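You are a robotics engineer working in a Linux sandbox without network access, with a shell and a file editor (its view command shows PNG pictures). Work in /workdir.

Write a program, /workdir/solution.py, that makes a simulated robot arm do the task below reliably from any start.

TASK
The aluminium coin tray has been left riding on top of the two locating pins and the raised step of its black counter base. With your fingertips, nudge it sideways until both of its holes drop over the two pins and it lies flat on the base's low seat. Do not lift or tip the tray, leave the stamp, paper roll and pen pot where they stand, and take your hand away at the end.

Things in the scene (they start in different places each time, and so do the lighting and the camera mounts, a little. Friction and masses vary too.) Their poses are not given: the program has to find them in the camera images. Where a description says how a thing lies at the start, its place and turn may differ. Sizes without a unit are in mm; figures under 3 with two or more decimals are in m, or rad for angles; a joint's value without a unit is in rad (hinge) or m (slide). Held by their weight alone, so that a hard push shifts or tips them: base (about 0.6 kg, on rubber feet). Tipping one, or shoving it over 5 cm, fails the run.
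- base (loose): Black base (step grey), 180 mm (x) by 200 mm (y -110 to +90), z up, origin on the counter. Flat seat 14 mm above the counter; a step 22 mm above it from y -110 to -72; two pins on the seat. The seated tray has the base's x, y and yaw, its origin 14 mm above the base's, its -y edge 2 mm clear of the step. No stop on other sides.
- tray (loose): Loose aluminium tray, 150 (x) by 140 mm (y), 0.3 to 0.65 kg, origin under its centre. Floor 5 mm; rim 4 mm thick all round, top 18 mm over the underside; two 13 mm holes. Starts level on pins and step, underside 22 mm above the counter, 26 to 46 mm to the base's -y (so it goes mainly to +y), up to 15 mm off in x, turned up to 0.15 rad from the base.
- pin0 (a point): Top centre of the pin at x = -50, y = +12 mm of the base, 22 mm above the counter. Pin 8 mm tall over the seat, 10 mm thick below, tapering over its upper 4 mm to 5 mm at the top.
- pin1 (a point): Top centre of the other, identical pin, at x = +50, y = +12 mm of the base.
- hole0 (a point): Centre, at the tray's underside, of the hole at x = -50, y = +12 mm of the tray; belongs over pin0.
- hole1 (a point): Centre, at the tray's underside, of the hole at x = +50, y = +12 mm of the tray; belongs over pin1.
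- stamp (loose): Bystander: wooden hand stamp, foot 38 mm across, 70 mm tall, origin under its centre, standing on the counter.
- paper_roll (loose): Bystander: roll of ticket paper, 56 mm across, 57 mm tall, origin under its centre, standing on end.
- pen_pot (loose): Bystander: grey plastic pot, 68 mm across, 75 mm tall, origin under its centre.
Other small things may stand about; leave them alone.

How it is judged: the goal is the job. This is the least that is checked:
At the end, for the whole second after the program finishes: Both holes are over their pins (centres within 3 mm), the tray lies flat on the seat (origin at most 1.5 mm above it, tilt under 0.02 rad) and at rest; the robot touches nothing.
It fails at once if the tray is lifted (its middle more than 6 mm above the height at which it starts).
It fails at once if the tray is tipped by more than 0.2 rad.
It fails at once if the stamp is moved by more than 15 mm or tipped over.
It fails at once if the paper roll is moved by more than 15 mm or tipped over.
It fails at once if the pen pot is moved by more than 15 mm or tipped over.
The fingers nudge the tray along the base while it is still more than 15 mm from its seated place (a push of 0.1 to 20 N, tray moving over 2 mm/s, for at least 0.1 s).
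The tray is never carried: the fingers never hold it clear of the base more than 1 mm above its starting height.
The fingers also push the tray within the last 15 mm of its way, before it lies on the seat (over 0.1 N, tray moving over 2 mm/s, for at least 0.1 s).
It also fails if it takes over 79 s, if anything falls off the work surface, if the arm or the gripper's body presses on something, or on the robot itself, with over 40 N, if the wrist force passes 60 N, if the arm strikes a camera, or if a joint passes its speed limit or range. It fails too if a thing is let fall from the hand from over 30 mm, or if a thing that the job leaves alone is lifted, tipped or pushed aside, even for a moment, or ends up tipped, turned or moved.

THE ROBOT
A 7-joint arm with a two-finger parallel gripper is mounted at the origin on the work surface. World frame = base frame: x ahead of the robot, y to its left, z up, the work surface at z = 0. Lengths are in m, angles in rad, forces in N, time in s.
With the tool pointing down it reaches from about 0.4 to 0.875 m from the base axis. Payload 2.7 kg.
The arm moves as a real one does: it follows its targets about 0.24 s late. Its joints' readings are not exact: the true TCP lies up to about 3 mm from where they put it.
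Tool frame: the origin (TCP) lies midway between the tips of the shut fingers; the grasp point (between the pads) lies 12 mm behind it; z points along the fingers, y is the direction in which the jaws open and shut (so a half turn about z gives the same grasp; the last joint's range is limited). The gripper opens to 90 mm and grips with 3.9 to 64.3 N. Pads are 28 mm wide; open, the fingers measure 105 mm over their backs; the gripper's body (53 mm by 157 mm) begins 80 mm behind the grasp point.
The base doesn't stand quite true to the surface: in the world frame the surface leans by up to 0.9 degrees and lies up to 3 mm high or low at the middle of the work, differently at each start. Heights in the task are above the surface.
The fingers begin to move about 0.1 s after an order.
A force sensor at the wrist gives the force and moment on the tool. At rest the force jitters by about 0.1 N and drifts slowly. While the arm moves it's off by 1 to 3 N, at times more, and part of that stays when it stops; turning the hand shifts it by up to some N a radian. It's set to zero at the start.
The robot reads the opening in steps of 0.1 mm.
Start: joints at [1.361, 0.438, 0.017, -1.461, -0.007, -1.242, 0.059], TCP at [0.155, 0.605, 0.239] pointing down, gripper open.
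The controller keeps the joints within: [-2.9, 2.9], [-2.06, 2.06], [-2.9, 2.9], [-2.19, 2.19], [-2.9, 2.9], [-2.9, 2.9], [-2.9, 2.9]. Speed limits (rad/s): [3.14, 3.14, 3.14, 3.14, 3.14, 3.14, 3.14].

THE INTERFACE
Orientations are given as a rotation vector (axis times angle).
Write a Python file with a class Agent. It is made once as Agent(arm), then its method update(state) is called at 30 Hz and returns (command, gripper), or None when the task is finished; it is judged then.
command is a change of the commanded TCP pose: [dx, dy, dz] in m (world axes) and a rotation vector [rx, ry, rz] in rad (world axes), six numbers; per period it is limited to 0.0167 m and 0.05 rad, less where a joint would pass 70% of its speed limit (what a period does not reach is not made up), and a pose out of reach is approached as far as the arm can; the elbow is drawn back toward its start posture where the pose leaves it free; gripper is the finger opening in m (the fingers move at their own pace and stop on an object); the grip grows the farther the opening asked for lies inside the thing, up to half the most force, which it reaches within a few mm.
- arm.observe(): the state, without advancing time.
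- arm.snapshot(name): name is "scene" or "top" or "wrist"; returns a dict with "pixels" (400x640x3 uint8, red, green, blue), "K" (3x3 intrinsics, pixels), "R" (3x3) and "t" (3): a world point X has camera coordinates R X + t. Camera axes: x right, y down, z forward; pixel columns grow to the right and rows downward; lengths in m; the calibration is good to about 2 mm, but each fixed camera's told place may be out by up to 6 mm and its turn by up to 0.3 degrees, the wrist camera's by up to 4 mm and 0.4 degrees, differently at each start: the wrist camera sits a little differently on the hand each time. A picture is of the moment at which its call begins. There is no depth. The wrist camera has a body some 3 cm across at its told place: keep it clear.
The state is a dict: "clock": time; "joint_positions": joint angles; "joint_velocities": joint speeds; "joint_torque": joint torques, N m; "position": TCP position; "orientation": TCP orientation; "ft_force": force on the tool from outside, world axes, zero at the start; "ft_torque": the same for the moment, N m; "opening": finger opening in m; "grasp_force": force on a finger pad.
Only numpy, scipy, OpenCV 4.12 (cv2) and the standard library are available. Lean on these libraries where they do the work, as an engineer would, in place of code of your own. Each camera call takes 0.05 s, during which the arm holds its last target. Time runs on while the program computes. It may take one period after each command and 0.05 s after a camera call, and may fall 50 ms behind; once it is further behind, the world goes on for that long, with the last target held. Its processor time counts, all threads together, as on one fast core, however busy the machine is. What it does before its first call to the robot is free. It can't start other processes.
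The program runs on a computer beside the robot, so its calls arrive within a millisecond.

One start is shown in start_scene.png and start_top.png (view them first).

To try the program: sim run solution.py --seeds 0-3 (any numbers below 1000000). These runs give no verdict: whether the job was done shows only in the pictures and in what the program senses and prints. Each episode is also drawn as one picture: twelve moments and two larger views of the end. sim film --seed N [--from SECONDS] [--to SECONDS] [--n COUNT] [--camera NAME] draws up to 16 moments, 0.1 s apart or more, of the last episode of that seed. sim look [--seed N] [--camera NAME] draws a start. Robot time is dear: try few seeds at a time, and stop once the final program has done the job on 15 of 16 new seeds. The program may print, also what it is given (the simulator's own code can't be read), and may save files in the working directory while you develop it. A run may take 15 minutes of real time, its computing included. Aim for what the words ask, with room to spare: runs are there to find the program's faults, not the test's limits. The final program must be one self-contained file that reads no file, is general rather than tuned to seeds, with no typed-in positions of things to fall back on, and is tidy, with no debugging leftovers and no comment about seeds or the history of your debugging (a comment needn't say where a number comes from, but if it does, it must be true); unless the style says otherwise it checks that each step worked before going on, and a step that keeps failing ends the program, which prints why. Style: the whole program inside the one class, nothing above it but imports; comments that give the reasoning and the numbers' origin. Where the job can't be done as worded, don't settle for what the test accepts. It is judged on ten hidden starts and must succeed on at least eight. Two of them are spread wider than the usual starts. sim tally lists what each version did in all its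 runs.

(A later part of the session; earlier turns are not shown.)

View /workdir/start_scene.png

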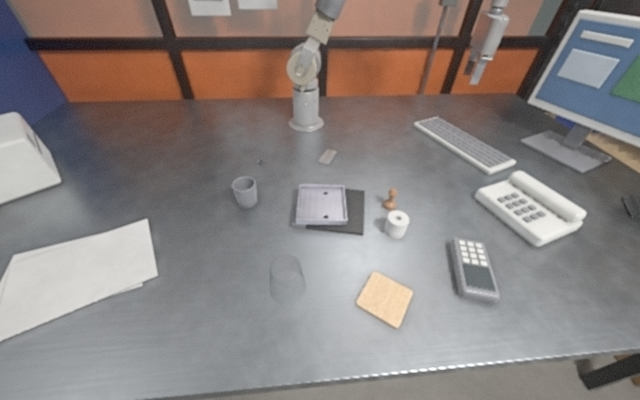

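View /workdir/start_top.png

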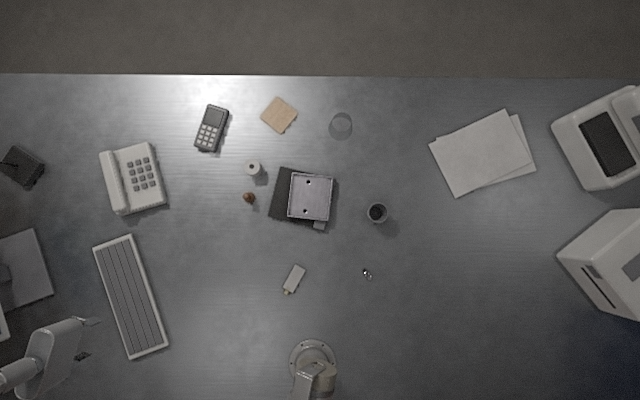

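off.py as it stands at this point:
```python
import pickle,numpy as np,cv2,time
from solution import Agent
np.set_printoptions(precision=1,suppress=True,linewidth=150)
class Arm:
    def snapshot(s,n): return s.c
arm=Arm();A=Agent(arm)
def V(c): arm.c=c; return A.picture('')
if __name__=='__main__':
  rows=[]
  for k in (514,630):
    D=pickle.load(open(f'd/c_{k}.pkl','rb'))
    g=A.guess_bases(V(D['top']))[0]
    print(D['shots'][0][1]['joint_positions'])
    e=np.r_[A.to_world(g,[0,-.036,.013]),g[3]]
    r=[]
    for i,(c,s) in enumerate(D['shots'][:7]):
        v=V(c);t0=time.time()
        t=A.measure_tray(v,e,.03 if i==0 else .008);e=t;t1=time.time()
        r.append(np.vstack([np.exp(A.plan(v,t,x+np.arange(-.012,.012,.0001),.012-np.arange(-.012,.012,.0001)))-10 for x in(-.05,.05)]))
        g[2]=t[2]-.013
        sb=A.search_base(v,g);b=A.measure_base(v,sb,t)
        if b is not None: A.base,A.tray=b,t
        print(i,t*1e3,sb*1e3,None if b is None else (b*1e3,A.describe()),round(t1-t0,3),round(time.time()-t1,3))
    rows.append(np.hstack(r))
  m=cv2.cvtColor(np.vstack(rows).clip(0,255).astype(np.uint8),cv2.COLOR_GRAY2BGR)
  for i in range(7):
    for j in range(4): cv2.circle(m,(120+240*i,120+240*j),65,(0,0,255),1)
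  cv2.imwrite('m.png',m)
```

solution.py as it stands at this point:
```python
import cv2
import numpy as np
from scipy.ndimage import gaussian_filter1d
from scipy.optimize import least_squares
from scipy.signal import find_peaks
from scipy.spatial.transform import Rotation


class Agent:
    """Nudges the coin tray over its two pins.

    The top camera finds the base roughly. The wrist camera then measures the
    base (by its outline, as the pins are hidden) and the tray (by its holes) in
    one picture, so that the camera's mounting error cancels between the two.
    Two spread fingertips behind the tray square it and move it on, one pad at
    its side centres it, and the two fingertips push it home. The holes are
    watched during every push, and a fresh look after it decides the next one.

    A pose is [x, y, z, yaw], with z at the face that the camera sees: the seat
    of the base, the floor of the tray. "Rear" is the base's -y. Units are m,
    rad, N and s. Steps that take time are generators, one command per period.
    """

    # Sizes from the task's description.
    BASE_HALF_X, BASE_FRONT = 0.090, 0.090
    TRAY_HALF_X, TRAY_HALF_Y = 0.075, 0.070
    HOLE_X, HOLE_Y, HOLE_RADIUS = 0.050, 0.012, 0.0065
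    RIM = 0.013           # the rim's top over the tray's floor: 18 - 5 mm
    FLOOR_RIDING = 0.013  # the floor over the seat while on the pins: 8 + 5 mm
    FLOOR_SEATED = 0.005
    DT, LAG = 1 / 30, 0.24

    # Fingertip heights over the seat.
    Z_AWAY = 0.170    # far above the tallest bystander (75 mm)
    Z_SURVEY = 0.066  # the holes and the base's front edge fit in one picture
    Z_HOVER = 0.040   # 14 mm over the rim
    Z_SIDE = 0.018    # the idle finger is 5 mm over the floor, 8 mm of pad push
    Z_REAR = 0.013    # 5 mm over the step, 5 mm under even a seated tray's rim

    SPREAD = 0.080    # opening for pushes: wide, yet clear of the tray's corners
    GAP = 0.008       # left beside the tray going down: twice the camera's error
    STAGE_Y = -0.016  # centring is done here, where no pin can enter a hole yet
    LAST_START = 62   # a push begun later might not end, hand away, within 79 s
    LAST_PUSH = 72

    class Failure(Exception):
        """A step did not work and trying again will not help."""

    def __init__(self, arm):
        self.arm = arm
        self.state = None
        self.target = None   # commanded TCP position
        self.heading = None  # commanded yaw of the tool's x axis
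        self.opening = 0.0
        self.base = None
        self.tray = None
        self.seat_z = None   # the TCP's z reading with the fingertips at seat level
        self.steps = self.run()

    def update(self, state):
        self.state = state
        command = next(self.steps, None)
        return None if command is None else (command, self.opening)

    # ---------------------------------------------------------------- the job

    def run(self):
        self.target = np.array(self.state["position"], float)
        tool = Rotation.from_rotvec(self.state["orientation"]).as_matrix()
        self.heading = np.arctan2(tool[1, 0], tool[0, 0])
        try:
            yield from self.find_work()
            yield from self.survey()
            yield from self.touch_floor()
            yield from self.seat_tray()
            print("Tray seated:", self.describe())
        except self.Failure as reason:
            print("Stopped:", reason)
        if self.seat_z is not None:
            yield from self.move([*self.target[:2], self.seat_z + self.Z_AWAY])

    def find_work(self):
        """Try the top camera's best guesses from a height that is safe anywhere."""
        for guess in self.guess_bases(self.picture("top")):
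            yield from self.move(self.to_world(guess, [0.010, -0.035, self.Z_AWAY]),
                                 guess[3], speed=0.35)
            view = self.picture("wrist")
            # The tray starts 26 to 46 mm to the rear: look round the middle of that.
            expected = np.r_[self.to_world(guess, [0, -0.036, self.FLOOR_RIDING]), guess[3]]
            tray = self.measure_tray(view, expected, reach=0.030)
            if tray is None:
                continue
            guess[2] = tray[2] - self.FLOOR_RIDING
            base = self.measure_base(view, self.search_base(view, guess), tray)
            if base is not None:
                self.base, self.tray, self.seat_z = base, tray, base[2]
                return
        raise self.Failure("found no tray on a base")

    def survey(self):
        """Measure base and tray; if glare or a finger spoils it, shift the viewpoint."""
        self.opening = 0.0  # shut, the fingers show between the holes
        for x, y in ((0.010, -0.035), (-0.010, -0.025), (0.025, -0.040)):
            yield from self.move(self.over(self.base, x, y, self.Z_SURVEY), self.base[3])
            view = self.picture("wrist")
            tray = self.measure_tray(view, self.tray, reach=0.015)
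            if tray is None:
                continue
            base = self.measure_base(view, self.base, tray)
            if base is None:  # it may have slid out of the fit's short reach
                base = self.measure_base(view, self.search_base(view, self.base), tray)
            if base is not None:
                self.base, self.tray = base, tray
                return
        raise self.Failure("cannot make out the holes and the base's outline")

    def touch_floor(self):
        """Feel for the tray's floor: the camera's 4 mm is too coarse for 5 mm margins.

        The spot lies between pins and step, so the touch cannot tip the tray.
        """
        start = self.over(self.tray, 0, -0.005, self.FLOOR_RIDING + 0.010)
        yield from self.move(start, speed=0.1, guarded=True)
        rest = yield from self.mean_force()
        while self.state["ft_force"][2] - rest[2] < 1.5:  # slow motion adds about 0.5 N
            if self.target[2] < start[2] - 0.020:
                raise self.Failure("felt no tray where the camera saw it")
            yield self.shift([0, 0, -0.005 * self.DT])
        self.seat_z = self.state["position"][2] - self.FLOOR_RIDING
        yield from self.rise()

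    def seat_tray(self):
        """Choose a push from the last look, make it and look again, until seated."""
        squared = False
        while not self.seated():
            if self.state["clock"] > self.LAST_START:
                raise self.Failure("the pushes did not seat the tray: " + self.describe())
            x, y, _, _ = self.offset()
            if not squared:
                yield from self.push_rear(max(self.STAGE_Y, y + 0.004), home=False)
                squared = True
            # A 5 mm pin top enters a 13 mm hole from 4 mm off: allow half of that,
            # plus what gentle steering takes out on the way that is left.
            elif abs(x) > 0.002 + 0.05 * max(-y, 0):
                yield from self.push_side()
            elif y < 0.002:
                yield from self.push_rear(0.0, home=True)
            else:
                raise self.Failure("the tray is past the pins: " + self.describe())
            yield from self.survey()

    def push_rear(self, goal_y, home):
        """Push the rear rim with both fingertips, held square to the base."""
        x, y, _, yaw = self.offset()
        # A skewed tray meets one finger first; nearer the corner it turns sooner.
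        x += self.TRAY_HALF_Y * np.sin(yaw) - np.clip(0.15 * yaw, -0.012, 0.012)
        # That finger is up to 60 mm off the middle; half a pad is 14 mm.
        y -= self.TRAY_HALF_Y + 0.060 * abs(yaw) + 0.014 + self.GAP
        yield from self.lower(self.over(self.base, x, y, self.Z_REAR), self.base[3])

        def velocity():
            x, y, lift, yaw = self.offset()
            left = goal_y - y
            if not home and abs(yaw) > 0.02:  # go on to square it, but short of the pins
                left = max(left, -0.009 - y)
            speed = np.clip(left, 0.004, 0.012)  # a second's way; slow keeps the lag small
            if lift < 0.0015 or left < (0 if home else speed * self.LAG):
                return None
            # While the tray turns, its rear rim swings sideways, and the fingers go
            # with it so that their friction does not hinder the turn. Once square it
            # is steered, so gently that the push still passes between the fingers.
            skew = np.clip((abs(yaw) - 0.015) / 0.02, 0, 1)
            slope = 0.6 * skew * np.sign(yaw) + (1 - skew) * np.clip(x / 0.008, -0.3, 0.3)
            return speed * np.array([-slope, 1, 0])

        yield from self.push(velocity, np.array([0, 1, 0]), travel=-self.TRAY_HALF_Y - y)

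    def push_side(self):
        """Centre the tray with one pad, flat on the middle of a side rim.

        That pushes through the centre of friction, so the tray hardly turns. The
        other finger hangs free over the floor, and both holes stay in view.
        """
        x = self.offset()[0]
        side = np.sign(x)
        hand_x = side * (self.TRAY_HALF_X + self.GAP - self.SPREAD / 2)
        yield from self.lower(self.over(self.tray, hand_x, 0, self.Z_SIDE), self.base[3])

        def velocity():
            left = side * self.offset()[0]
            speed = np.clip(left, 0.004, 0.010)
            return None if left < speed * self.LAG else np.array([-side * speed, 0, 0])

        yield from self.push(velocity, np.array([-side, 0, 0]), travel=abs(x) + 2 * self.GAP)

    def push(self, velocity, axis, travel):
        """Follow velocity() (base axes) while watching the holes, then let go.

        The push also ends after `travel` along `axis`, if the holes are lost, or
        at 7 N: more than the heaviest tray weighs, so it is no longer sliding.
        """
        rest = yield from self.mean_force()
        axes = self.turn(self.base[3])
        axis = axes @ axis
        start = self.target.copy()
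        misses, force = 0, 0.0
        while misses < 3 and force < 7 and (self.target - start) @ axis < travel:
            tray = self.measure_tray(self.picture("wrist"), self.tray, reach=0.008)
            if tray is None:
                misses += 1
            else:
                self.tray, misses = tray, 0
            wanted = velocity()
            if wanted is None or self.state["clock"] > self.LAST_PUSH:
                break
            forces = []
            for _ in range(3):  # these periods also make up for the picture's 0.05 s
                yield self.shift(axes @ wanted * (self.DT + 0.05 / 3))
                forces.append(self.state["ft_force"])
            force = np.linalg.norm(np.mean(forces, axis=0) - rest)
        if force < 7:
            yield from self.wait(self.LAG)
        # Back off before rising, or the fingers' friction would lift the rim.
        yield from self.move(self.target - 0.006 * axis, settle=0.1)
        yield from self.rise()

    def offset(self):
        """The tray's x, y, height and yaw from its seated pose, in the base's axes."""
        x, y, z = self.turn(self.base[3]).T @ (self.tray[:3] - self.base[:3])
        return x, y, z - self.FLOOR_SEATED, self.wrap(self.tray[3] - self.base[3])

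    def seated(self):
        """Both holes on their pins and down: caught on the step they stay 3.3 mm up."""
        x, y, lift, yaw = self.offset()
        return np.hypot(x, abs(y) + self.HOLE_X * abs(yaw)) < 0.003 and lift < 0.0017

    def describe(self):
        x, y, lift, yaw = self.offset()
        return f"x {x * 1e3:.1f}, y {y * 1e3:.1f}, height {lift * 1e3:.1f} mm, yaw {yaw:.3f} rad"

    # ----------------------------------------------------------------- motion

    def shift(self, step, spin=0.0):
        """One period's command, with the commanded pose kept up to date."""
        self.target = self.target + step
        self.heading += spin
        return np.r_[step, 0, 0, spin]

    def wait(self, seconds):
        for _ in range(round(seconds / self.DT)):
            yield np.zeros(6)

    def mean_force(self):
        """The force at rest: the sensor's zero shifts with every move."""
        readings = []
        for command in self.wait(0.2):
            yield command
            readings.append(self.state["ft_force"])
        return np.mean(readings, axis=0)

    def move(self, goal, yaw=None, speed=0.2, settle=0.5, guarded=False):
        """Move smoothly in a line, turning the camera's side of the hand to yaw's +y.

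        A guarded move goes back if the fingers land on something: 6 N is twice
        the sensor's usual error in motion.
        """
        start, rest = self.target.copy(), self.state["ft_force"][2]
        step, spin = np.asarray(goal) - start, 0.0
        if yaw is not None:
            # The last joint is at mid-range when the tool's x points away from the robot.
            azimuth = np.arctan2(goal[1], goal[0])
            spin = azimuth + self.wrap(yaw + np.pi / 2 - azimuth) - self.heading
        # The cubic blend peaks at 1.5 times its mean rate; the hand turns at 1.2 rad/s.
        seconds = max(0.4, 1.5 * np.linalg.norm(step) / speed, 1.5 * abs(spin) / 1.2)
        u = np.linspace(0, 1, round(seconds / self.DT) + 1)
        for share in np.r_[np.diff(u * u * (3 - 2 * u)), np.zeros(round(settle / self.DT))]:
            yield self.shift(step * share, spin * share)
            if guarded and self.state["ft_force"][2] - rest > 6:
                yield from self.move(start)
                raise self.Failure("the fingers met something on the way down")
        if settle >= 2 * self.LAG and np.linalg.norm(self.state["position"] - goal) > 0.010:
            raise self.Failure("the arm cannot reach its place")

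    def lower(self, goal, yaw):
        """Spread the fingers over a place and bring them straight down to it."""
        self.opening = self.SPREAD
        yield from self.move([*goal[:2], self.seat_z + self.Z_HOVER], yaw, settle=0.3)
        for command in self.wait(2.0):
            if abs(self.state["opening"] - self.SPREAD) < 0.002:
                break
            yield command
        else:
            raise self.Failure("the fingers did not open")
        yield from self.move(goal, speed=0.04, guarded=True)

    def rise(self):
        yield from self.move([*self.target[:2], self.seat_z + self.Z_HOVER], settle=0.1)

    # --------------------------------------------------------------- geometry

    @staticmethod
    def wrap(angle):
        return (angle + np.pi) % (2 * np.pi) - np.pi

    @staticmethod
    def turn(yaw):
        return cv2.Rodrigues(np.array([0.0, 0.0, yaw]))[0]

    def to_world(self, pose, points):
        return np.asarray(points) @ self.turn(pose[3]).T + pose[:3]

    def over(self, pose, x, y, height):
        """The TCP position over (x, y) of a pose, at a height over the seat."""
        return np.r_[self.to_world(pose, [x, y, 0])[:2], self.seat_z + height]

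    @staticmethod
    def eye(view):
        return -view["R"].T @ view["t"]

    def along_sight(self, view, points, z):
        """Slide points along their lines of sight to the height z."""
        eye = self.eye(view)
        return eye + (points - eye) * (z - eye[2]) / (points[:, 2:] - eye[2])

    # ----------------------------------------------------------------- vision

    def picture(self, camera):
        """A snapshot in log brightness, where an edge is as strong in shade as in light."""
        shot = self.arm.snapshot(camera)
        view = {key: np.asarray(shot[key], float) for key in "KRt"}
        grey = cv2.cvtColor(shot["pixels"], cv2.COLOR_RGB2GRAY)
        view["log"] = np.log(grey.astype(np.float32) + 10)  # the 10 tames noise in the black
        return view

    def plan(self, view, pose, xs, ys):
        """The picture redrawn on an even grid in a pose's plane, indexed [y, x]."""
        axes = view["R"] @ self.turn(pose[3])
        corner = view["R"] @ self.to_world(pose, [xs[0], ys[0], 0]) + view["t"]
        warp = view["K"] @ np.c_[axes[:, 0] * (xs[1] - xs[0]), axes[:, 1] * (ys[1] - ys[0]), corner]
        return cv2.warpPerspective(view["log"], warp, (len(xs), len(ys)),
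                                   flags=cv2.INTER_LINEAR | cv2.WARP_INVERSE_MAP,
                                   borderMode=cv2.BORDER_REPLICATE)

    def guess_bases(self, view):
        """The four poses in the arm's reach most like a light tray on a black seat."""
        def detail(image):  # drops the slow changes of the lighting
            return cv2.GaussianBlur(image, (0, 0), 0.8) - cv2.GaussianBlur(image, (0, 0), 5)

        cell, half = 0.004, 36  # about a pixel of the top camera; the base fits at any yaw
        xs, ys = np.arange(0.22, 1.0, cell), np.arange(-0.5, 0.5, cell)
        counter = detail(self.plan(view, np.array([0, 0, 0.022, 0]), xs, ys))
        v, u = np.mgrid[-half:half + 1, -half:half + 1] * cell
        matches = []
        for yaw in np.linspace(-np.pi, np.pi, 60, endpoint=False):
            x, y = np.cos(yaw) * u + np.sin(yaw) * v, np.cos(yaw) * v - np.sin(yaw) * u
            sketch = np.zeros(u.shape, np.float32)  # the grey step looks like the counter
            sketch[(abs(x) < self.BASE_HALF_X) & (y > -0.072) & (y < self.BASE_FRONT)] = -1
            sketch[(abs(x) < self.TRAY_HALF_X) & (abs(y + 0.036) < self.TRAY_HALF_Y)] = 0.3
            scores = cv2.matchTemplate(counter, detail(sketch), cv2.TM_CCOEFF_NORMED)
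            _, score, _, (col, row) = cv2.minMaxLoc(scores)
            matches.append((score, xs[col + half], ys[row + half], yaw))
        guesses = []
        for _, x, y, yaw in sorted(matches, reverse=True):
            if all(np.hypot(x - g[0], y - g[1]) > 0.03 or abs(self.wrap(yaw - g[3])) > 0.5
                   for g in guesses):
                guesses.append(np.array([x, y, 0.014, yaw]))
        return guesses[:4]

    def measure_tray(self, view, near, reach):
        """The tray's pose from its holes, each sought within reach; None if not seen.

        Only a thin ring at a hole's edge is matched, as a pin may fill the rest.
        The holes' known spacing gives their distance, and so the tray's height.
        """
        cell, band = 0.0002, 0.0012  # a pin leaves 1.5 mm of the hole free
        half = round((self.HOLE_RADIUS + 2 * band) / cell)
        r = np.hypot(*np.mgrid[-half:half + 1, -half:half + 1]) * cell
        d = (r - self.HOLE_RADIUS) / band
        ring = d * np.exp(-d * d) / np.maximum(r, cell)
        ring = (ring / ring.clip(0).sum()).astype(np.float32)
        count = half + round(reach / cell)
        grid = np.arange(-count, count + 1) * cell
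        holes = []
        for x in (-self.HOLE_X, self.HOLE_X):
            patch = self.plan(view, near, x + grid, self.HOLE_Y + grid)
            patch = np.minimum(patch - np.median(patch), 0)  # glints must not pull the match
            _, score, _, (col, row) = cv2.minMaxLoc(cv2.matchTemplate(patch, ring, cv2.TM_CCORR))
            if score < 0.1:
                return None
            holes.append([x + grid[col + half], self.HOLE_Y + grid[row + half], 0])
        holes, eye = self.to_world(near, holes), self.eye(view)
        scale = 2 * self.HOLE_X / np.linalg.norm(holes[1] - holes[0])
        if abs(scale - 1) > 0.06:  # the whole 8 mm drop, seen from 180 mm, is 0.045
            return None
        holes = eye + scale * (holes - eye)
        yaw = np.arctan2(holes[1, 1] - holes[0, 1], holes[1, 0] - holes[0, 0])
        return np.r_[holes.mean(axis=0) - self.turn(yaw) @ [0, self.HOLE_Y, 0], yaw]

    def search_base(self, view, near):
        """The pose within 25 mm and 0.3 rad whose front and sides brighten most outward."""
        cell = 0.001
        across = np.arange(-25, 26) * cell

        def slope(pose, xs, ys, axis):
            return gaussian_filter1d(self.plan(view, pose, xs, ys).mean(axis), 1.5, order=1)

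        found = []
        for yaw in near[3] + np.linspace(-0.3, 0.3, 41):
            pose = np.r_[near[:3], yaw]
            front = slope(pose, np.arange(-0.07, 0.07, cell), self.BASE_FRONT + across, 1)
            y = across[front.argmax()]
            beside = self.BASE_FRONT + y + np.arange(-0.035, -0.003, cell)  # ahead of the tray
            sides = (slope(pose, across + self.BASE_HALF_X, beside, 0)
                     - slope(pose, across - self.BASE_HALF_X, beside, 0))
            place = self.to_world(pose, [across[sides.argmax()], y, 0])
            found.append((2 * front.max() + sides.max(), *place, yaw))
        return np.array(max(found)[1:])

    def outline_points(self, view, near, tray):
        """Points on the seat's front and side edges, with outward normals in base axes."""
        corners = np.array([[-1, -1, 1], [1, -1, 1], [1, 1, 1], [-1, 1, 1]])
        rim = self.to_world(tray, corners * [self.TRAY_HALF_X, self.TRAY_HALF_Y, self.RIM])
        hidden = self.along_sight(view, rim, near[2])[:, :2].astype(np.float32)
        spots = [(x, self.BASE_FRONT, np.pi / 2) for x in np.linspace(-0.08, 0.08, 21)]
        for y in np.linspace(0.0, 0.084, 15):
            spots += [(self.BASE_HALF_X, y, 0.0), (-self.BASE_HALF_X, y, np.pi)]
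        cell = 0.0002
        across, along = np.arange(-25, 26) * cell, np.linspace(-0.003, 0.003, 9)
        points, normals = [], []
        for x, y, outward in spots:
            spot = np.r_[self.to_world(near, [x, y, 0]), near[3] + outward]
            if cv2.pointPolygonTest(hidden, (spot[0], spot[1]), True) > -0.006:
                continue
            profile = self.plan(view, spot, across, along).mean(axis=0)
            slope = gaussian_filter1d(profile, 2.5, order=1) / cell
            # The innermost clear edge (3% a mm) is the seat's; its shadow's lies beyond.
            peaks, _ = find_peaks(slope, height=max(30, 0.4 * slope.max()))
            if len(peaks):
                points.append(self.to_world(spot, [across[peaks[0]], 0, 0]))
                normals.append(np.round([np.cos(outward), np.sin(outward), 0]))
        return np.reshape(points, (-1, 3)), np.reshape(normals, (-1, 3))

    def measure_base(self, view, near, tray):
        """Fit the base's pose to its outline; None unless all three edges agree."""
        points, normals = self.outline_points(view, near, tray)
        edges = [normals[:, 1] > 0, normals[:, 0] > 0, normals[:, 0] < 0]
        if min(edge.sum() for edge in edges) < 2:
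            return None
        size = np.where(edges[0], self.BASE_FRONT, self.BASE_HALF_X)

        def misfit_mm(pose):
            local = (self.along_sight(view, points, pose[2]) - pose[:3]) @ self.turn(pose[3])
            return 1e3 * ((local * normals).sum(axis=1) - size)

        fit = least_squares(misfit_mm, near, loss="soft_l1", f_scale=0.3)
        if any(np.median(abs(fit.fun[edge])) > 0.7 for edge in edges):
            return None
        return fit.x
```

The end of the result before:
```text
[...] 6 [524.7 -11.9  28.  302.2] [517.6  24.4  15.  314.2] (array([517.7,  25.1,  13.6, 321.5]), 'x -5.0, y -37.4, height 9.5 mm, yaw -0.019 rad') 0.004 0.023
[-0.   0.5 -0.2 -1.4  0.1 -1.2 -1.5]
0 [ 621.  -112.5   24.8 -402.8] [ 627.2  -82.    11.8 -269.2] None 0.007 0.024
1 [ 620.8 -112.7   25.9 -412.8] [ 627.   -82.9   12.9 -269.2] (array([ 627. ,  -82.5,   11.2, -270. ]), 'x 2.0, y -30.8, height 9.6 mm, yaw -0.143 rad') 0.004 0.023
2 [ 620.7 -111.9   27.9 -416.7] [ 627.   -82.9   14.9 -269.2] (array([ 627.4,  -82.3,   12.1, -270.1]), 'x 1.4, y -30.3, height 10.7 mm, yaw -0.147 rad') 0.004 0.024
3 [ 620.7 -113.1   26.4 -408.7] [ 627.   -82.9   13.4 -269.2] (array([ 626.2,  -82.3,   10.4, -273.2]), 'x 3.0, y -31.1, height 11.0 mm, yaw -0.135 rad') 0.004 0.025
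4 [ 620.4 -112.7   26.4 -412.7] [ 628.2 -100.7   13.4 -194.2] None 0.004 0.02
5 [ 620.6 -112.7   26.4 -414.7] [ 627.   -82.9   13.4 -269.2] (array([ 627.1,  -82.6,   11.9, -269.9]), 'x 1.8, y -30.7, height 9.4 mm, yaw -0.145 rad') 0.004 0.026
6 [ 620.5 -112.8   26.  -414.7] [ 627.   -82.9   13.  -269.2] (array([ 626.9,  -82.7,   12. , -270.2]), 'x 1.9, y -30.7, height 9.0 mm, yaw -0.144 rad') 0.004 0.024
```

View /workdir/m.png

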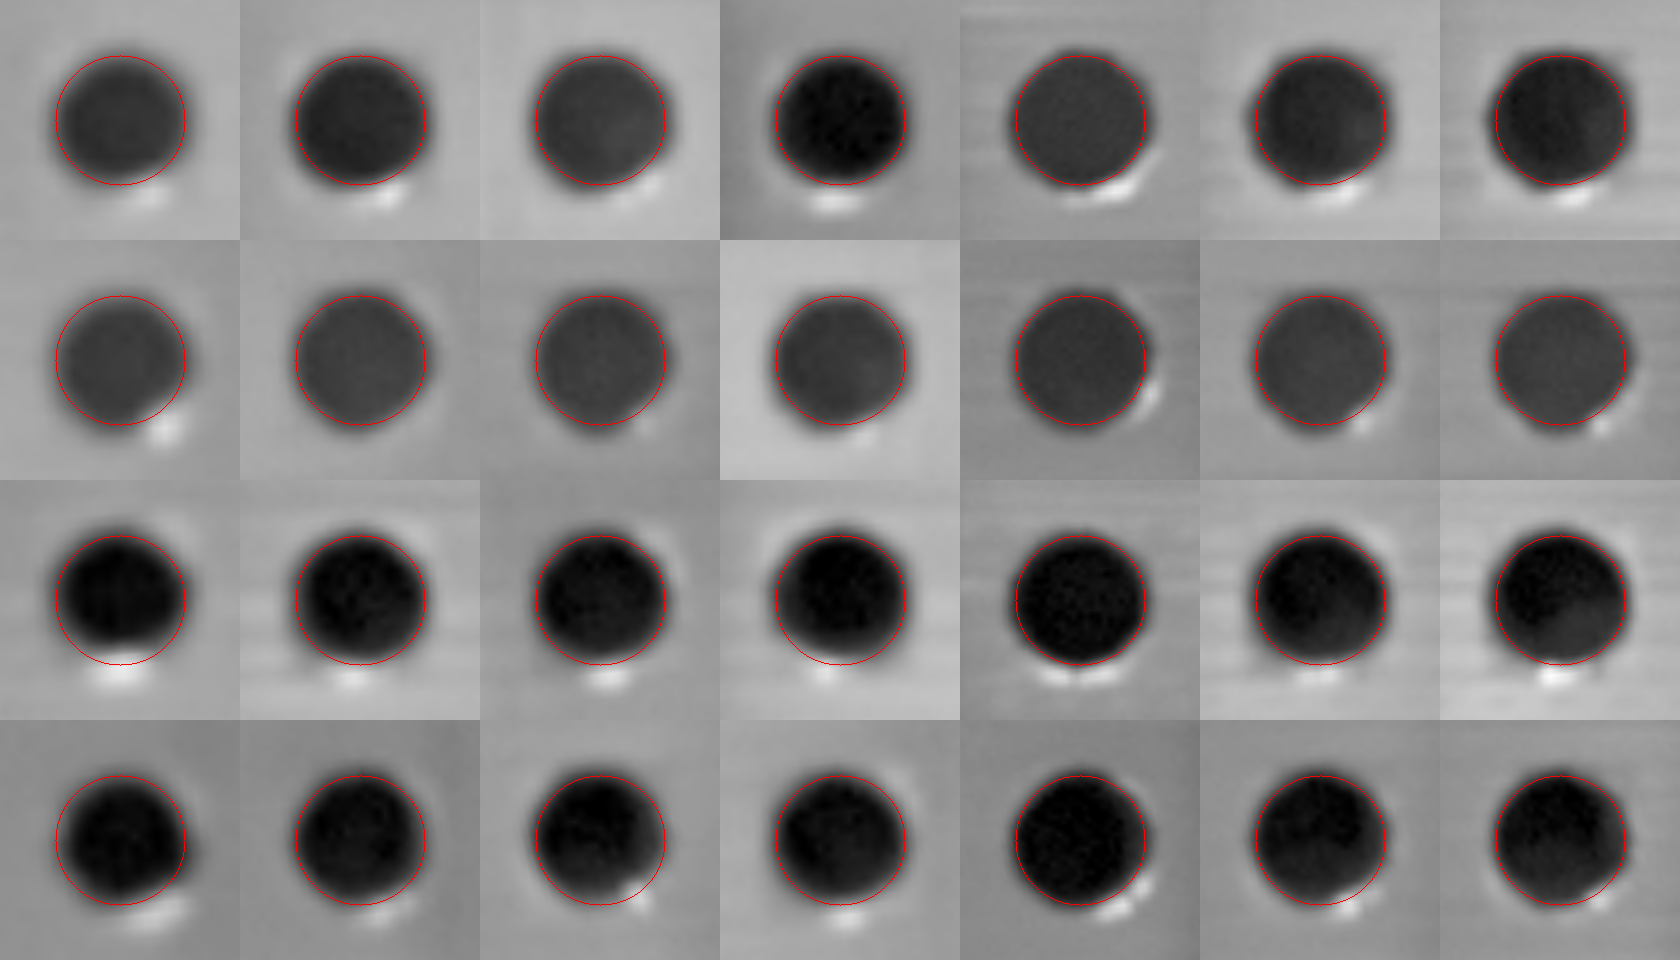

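```bash
cd /workdir; cat > off2.py <<'E'
from off import *
rows=[]
for k,b in ((514,[.518,.025,.0155,.323]),(630,[.627,-.0826,.0134,-.27])):
    D=pickle.load(open(f'd/c_{k}.pkl','rb'));b=np.array(b)
    for i in (1,3,5):
        v=V(D['shots'][i][0]);r=[]
        for x,y,a in ((-.09,.03,np.pi),(0,.09,np.pi/2),(.09,.03,0)):
            p=np.r_[A.to_world(b,[x,y,0]),b[3]+a]
            im=np.exp(A.plan(v,p,np.arange(-.01,.01,.0001),np.linspace(-.07,.07,220)))-10
            r.append(im)
            print(k,i,(im[30:50] if x<0 else im[170:190]).mean(0)[50:171:5].round().astype(int))
        rows.append(np.hstack(r))
m=np.vstack([np.hstack(rows[:3]),np.hstack(rows[3:])])
m=cv2.cvtColor((m*1.4).clip(0,255).astype(np.uint8),cv2.COLOR_GRAY2BGR);m[::6,100::200]=(0,0,255)
cv2.imwrite('m.png',m)
E
python3 off2.py
```

View /workdir/m.png

```text
514 1 [ 95  95  95  95  95  94  92  92  98 111 129 143 152 156 158 159 159 160 161 163 164 165 167 167 167]
514 1 [ 91  91  91  92  91  91  91  91  96 107 125 140 149 152 152 153 154 156 159 161 163 165 165 165 166]
514 1 [ 64  64  64  64  62  62  62  64  66  70  74  77  80  83  87  94 100 104 107 109 110 111 111 111 111]
514 3 [ 87  86  87  87  86  86  84  84  89 102 120 135 145 149 151 152 153 155 156 158 159 159 159 159 159]
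514 3 [ 97  97  97  97  98  99 100 105 115 131 148 157 161 162 164 167 170 173 176 178 179 180 180 180 180]
514 3 [ 73  73  73  73  73  71  69  68  68  71  73  74  75  76  76  76  78  82  88  93  99 107 113 118 122]
514 5 [ 97  98  98  97  97  97  95  93  97 112 133 148 155 158 160 162 162 163 164 165 166 168 168 169 170]
514 5 [ 91  91  90  91  91  91  92  93  93  98 118 137 146 149 149 149 151 153 156 159 160 161 161 161 161]
514 5 [ 64  64  64  64  63  62  63  69  79  87  91  94  96  99 101 104 106 107 108 109 109 109 109 109 109]
630 1 [ 69  69  68  67  65  64  64  67  75  87  97 103 107 109 110 112 114 116 119 120 122 124 125 125 124]
630 1 [ 74  74  73  73  73  73  73  76  85  97 106 111 112 116 119 121 122 123 125 128 132 136 139 141 142]
630 1 [ 62  63  62  62  62  61  61  62  68  78  90  99 103 104 103 103 104 107 109 111 113 115 116 116 115]
630 3 [ 66  66  66  65  64  64  65  68  76  84  91  95  99 101 104 105 107 110 112 113 114 115 115 115 116]
630 3 [ 69  69  69  69  69  69  70  72  76  82  90  98 105 107 108 107 108 109 112 116 120 122 124 124 125]
630 3 [ 70  70  69  68  67  65  65  67  75  86  96 102 105 106 106 107 108 112 116 119 122 124 126 127 127]
630 5 [ 71  70  71  70  70  68  66  67  73  87  99 106 110 111 113 114 115 117 121 123 125 126 127 128 128]
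630 5 [ 76  75  74  75  75  74  74  75  83  96 106 109 113 120 124 126 126 127 129 133 137 141 144 146 147]
630 5 [ 61  62  62  61  62  62  60  59  63  72  84  93  97 100 101 102 105 108 110 111 112 113 112 112 112]
```

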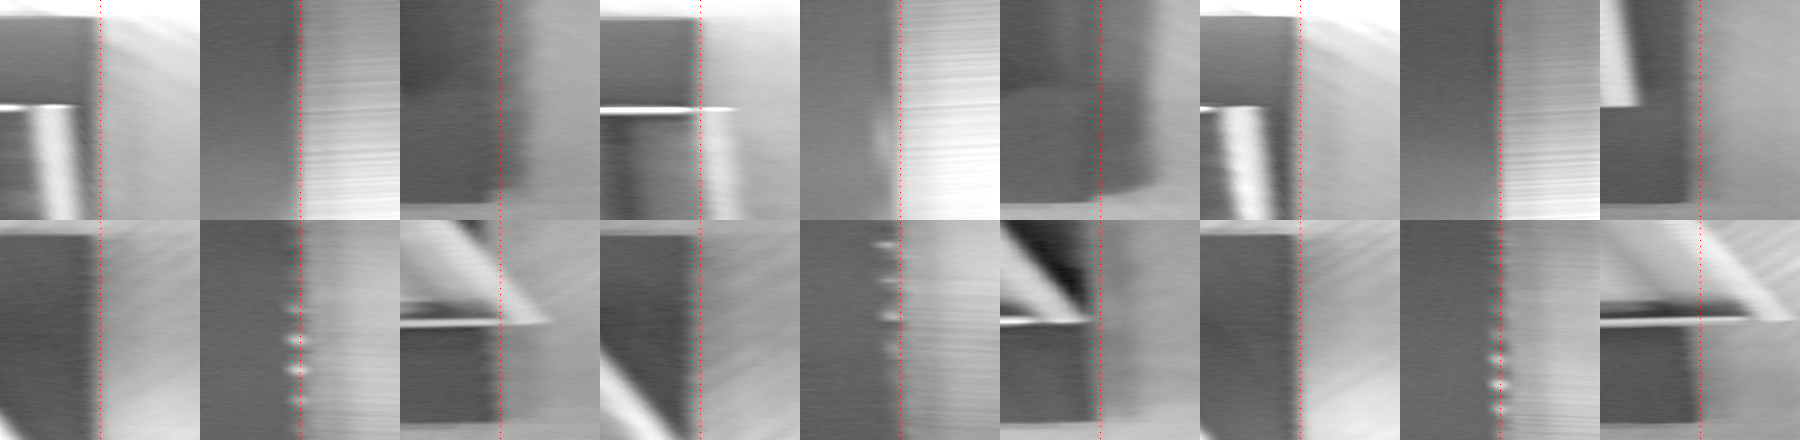

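```bash
cd /workdir; cat > ed.py <<'E'
s=open('solution.py').read()
def rep(a,b):
    global s
    assert s.count(a)==1,a
    s=s.replace(a,b)
def save(): open('solution.py','w').write(s)
E
python3 - <<'E'
import ed
from ed import rep
rep('''            if tray is None:
                continue
            guess[2] = tray[2] - self.FLOOR_RIDING
            base = self.measure_base(view, self.search_base(view, guess), tray)
            if base is not None:
                self.base, self.tray, self.seat_z = base, tray, base[2]
                return
''','''            if tray is not None:
                self.seat_z = guess[2] = tray[2] - self.FLOOR_RIDING
                self.base, self.tray = self.search_base(view, guess), tray
                return
''')
rep('''            yield from self.survey()
            yield from self.touch''','''            yield from self.survey(first=True)
            yield from self.touch''')
rep('def survey(self):','def survey(self, first=False):')
rep('''                continue
            base = self.measure_base(view, self.base, tray)
''','''                continue
            if first:  # the tray's drop is then read from one viewpoint, free of its bias
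                self.base[2] = tray[2] - self.FLOOR_RIDING
            base = self.measure_base(view, self.base, tray)
''')
ed.s=ed.s[:ed.s.index('    def outline_points')]+'''    def trace_edge(self, view, near, tray, spots, outward):
        """Rows of [x, y, sharpness] on the seat's edge, within 5 mm of spots on `near`."""
        corners = np.array([[-1, -1, 1], [1, -1, 1], [1, 1, 1], [-1, 1, 1]])
        rim = self.to_world(tray, corners * [self.TRAY_HALF_X, self.TRAY_HALF_Y, self.RIM])
        hidden = self.along_sight(view, rim, near[2])[:, :2].astype(np.float32)
        cell = 0.0002
        across, along = np.arange(-25, 26) * cell, np.linspace(-0.003, 0.003, 9)
        rows = []
        for x, y in spots:
            spot = np.r_[self.to_world(near, [x, y, 0]), near[3] + outward]
            if cv2.pointPolygonTest(hidden, (spot[0], spot[1]), True) > -0.006:
                continue
            profile = self.plan(view, spot, across, along).mean(axis=0)
            slope = gaussian_filter1d(profile, 2.5, order=1) / cell
            # The innermost clear edge (3% a mm) is the seat's; its shadow's lies beyond.
            peaks, _ = find_peaks(slope, height=max(30, 0.3 * slope.max()))
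            if len(peaks):
                out = across[peaks[0]] + 0.0007  # in wrist pictures it reads this far inside
                rows.append([x + out * np.cos(outward), y + out * np.sin(outward), slope[peaks[0]]])
        return np.reshape(rows, (-1, 3))

    def measure_base(self, view, near, tray):
        """The base's y and yaw from its front edge, its x from its sides; None if unclear."""
        spots = [(x, self.BASE_FRONT) for x in np.linspace(-0.08, 0.08, 27)]
        front = self.trace_edge(view, near, tray, spots, np.pi / 2)
        if len(front) < len(spots) / 2:
            return None
        skew, y = siegelslopes(front[:, 1], front[:, 0])
        if np.median(abs(front[:, 1] - y - skew * front[:, 0])) > 0.0007:
            return None
        centres, weights = [], []
        for x, outward in ((self.BASE_HALF_X, 0), (-self.BASE_HALF_X, np.pi)):
            spots = [(x, v) for v in np.linspace(0, 0.084, 15)]
            side = self.trace_edge(view, near, tray, spots, outward)
            if len(side) >= 2:
                centres.append(np.median(side[:, 0] + skew * side[:, 1]) - x)
                weights.append(np.median(side[:, 2]))
        if not centres:
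            return None
        # The counter's lean explains up to about 2 mm between the two sides. Beyond
        # that one of them is a shadow's edge, which is the softer.
        agree = np.ptp(centres) < 0.002
        x = np.mean(centres) if agree else centres[np.argmax(weights)]
        return np.r_[self.to_world(near, [x, y - self.BASE_FRONT, 0]), near[3] + np.arctan(skew)]
'''
rep('from scipy.optimize import least_squares\n','')
rep('import Rotation\n','import Rotation\nfrom scipy.stats import siegelslopes\n')
ed.save()
E
python3 off.py
cat > dbg_tail.py <<'E'

import pickle
_A=Agent
class Agent(_A):
    def __init__(s,arm):
        super().__init__(arm); s.L=[]; s.P=[]; s.tag=''
    def update(s,st):
        r=super().update(st)
        s.L.append((st,s.target.copy(),s.tag,None if s.base is None else s.base.copy(),None if s.tray is None else s.tray.copy()))
        if r is None:
            n='d/r_%d_%d.pkl'%tuple(np.round(s.P[0][0]['t'][:2]*1e4)); print(n,'seat_z',s.seat_z,s.base)
            pickle.dump((s.L,s.P),open(n,'wb'))
        return r
    def picture(s,c):
        v=super().picture(c)
        s.P.append(({**v,'log':v['log'].astype(np.float16)},s.state['clock'],s.tag,None if s.base is None else s.base.copy(),None if s.tray is None else s.tray.copy())); return v
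    def survey(s,**k):
        s.tag='survey'; yield from super().survey(**k)
        print('%.1f survey'%s.state['clock'],s.describe(),np.round(s.base*1e3,1)); s.tag='move'
    def push(s,velocity,axis,**k):
        s.tag='push'; t=s.state['clock']; yield from super().push(velocity,axis,**k)
        print('%.1f-%.1f push'%(t,s.state['clock']),axis,s.describe())
E
cat solution.py dbg_tail.py > dbg.py; sim run dbg.py --seeds 1-2
```

```text
[ 0.2  0.4 -0.2 -1.7  0.1 -1.1 -1.9]
0 [524.4 -11.5  29.1 302.2] [519.6  25.1  16.1 329.2] (array([518. ,  25.5,  16.1, 326. ]), 'x -5.7, y -37.1, height 8.0 mm, yaw -0.024 rad') 0.009 0.019
1 [524.6 -11.8  28.6 298.2] [518.7  24.8  15.6 329.2] (array([517.7,  25.4,  15.6, 323. ]), 'x -5.3, y -37.4, height 8.0 mm, yaw -0.025 rad') 0.004 0.018
2 [524.7 -11.4  28.1 300.2] [518.4  25.7  15.1 329.2] (array([517.5,  26. ,  15.1, 322.3]), 'x -5.0, y -37.7, height 8.0 mm, yaw -0.022 rad') 0.003 0.018
3 [524.9 -11.7  29.6 302.2] [519.6  25.1  16.6 329.2] (array([518.8,  24.9,  16.6, 329.2]), 'x -6.0, y -36.7, height 8.0 mm, yaw -0.027 rad') 0.003 0.017
4 [523.8 -12.4  28.4 296.2] [513.5  12.7  15.4 449.2] None 0.003 0.014
5 [524.7 -11.8  28.4 302.2] [518.7  24.8  15.4 329.2] (array([517.4,  25.4,  15.4, 321. ]), 'x -4.8, y -37.6, height 8.0 mm, yaw -0.019 rad') 0.003 0.017
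6 [524.7 -11.9  28.  302.2] [517.6  24.4  15.  314.2] (array([517.3,  25.4,  15. , 320.7]), 'x -4.8, y -37.7, height 8.0 mm, yaw -0.018 rad') 0.003 0.016
[-0.   0.5 -0.2 -1.4  0.1 -1.2 -1.5]
0 [ 621.  -112.5   24.8 -402.8] [ 627.2  -82.    11.8 -269.2] (array([ 627.9,  -81.7,   11.8, -265.1]), 'x 1.5, y -31.6, height 8.0 mm, yaw -0.138 rad') 0.005 0.017
1 [ 620.8 -112.7   25.9 -412.8] [ 627.   -82.9   12.9 -269.2] (array([ 627.2,  -82. ,   12.9, -269.2]), 'x 2.0, y -31.3, height 8.0 mm, yaw -0.144 rad') 0.003 0.017
2 [ 620.7 -111.9   27.9 -416.7] [ 627.   -82.9   14.9 -269.2] (array([ 627. ,  -81.8,   14.9, -269.2]), 'x 1.9, y -30.7, height 8.0 mm, yaw -0.148 rad') 0.003 0.018
3 [ 620.7 -113.1   26.4 -408.7] [ 627.   -82.9   13.4 -269.2] (array([ 626.9,  -82.1,   13.4, -276. ]), 'x 2.5, y -31.5, height 8.0 mm, yaw -0.133 rad') 0.003 0.017
4 [ 620.4 -112.7   26.4 -412.7] [ 628.2 -100.7   13.4 -194.2] None 0.003 0.014
5 [ 620.6 -112.7   26.4 -414.7] [ 627.   -82.9   13.4 -269.2] (array([ 627.1,  -82.2,   13.4, -269.2]), 'x 1.9, y -31.1, height 8.0 mm, yaw -0.146 rad') 0.003 0.018
6 [ 620.5 -112.8   26.  -414.7] [ 627.   -82.9   13.  -269.2] (array([ 627. ,  -82.2,   13. , -269.2]), 'x 1.9, y -31.2, height 8.0 mm, yaw -0.146 rad') 0.003 0.018
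seed 1: ran (27.33 s)
  peaks (forces smoothed over 0.04 s; joint_speed as a share of its limit): {'wrist_N': 7.08, 'joint_speed': 0.34}
  printed:
    4.9 survey x -5.2, y -37.7, height 8.0 mm, yaw -0.022 rad [517.7  25.5  14.9 322. ]
    11.8-16.7 push [0 1 0] x -1.1, y -16.9, height 8.4 mm, yaw 0.000 rad
    17.8 survey x -0.1, y -15.1, height 8.4 mm, yaw 0.006 rad [517.8  25.4  14.9 322. ]
    20.2-23.8 push [0 1 0] x -0.9, y 0.7, height 0.9 mm, yaw 0.000 rad
    24.7 survey x 0.2, y 0.9, height 0.9 mm, yaw 0.002 rad [517.3  25.4  14.9 322. ]
    Tray seated: x 0.2, y 0.9, height 0.9 mm, yaw 0.002 rad
    d/r_-376_5621.pkl seat_z 0.015535123348816312 [0.51732402 0.02538514 0.01490727 0.32201567]
seed 2: ran (28.28 s)
  peaks (forces smoothed over 0.04 s; joint_speed as a share of its limit): {'wrist_N': 6.17, 'joint_speed': 0.25}
  printed:
    5.6 survey x 2.0, y -31.1, height 8.0 mm, yaw -0.145 rad [ 627.3  -82.3   12.9 -269.2]
    12.3-17.4 push [0 1 0] x 1.9, y -16.6, height 7.8 mm, yaw -0.001 rad
    18.4 survey x 1.8, y -15.3, height 8.3 mm, yaw 0.000 rad [ 627.5  -82.    12.9 -270.7]
    20.8-24.7 push [0 1 0] x -0.8, y 0.5, height 0.8 mm, yaw 0.004 rad
    25.7 survey x 0.1, y 1.1, height 0.3 mm, yaw 0.006 rad [ 626.9  -82.    12.9 -272.5]
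    Tray seated: x 0.1, y 1.1, height 0.3 mm, yaw 0.006 rad
    d/r_52_5519.pkl seat_z 0.01389248151838905 [ 0.62694864 -0.08198727  0.01286482 -0.2724544 ]
seed 1 drawn, picture: /workdir/pics/film_5_1.png
seed 2 drawn, picture: /workdir/pics/film_5_2.png
2 run
```

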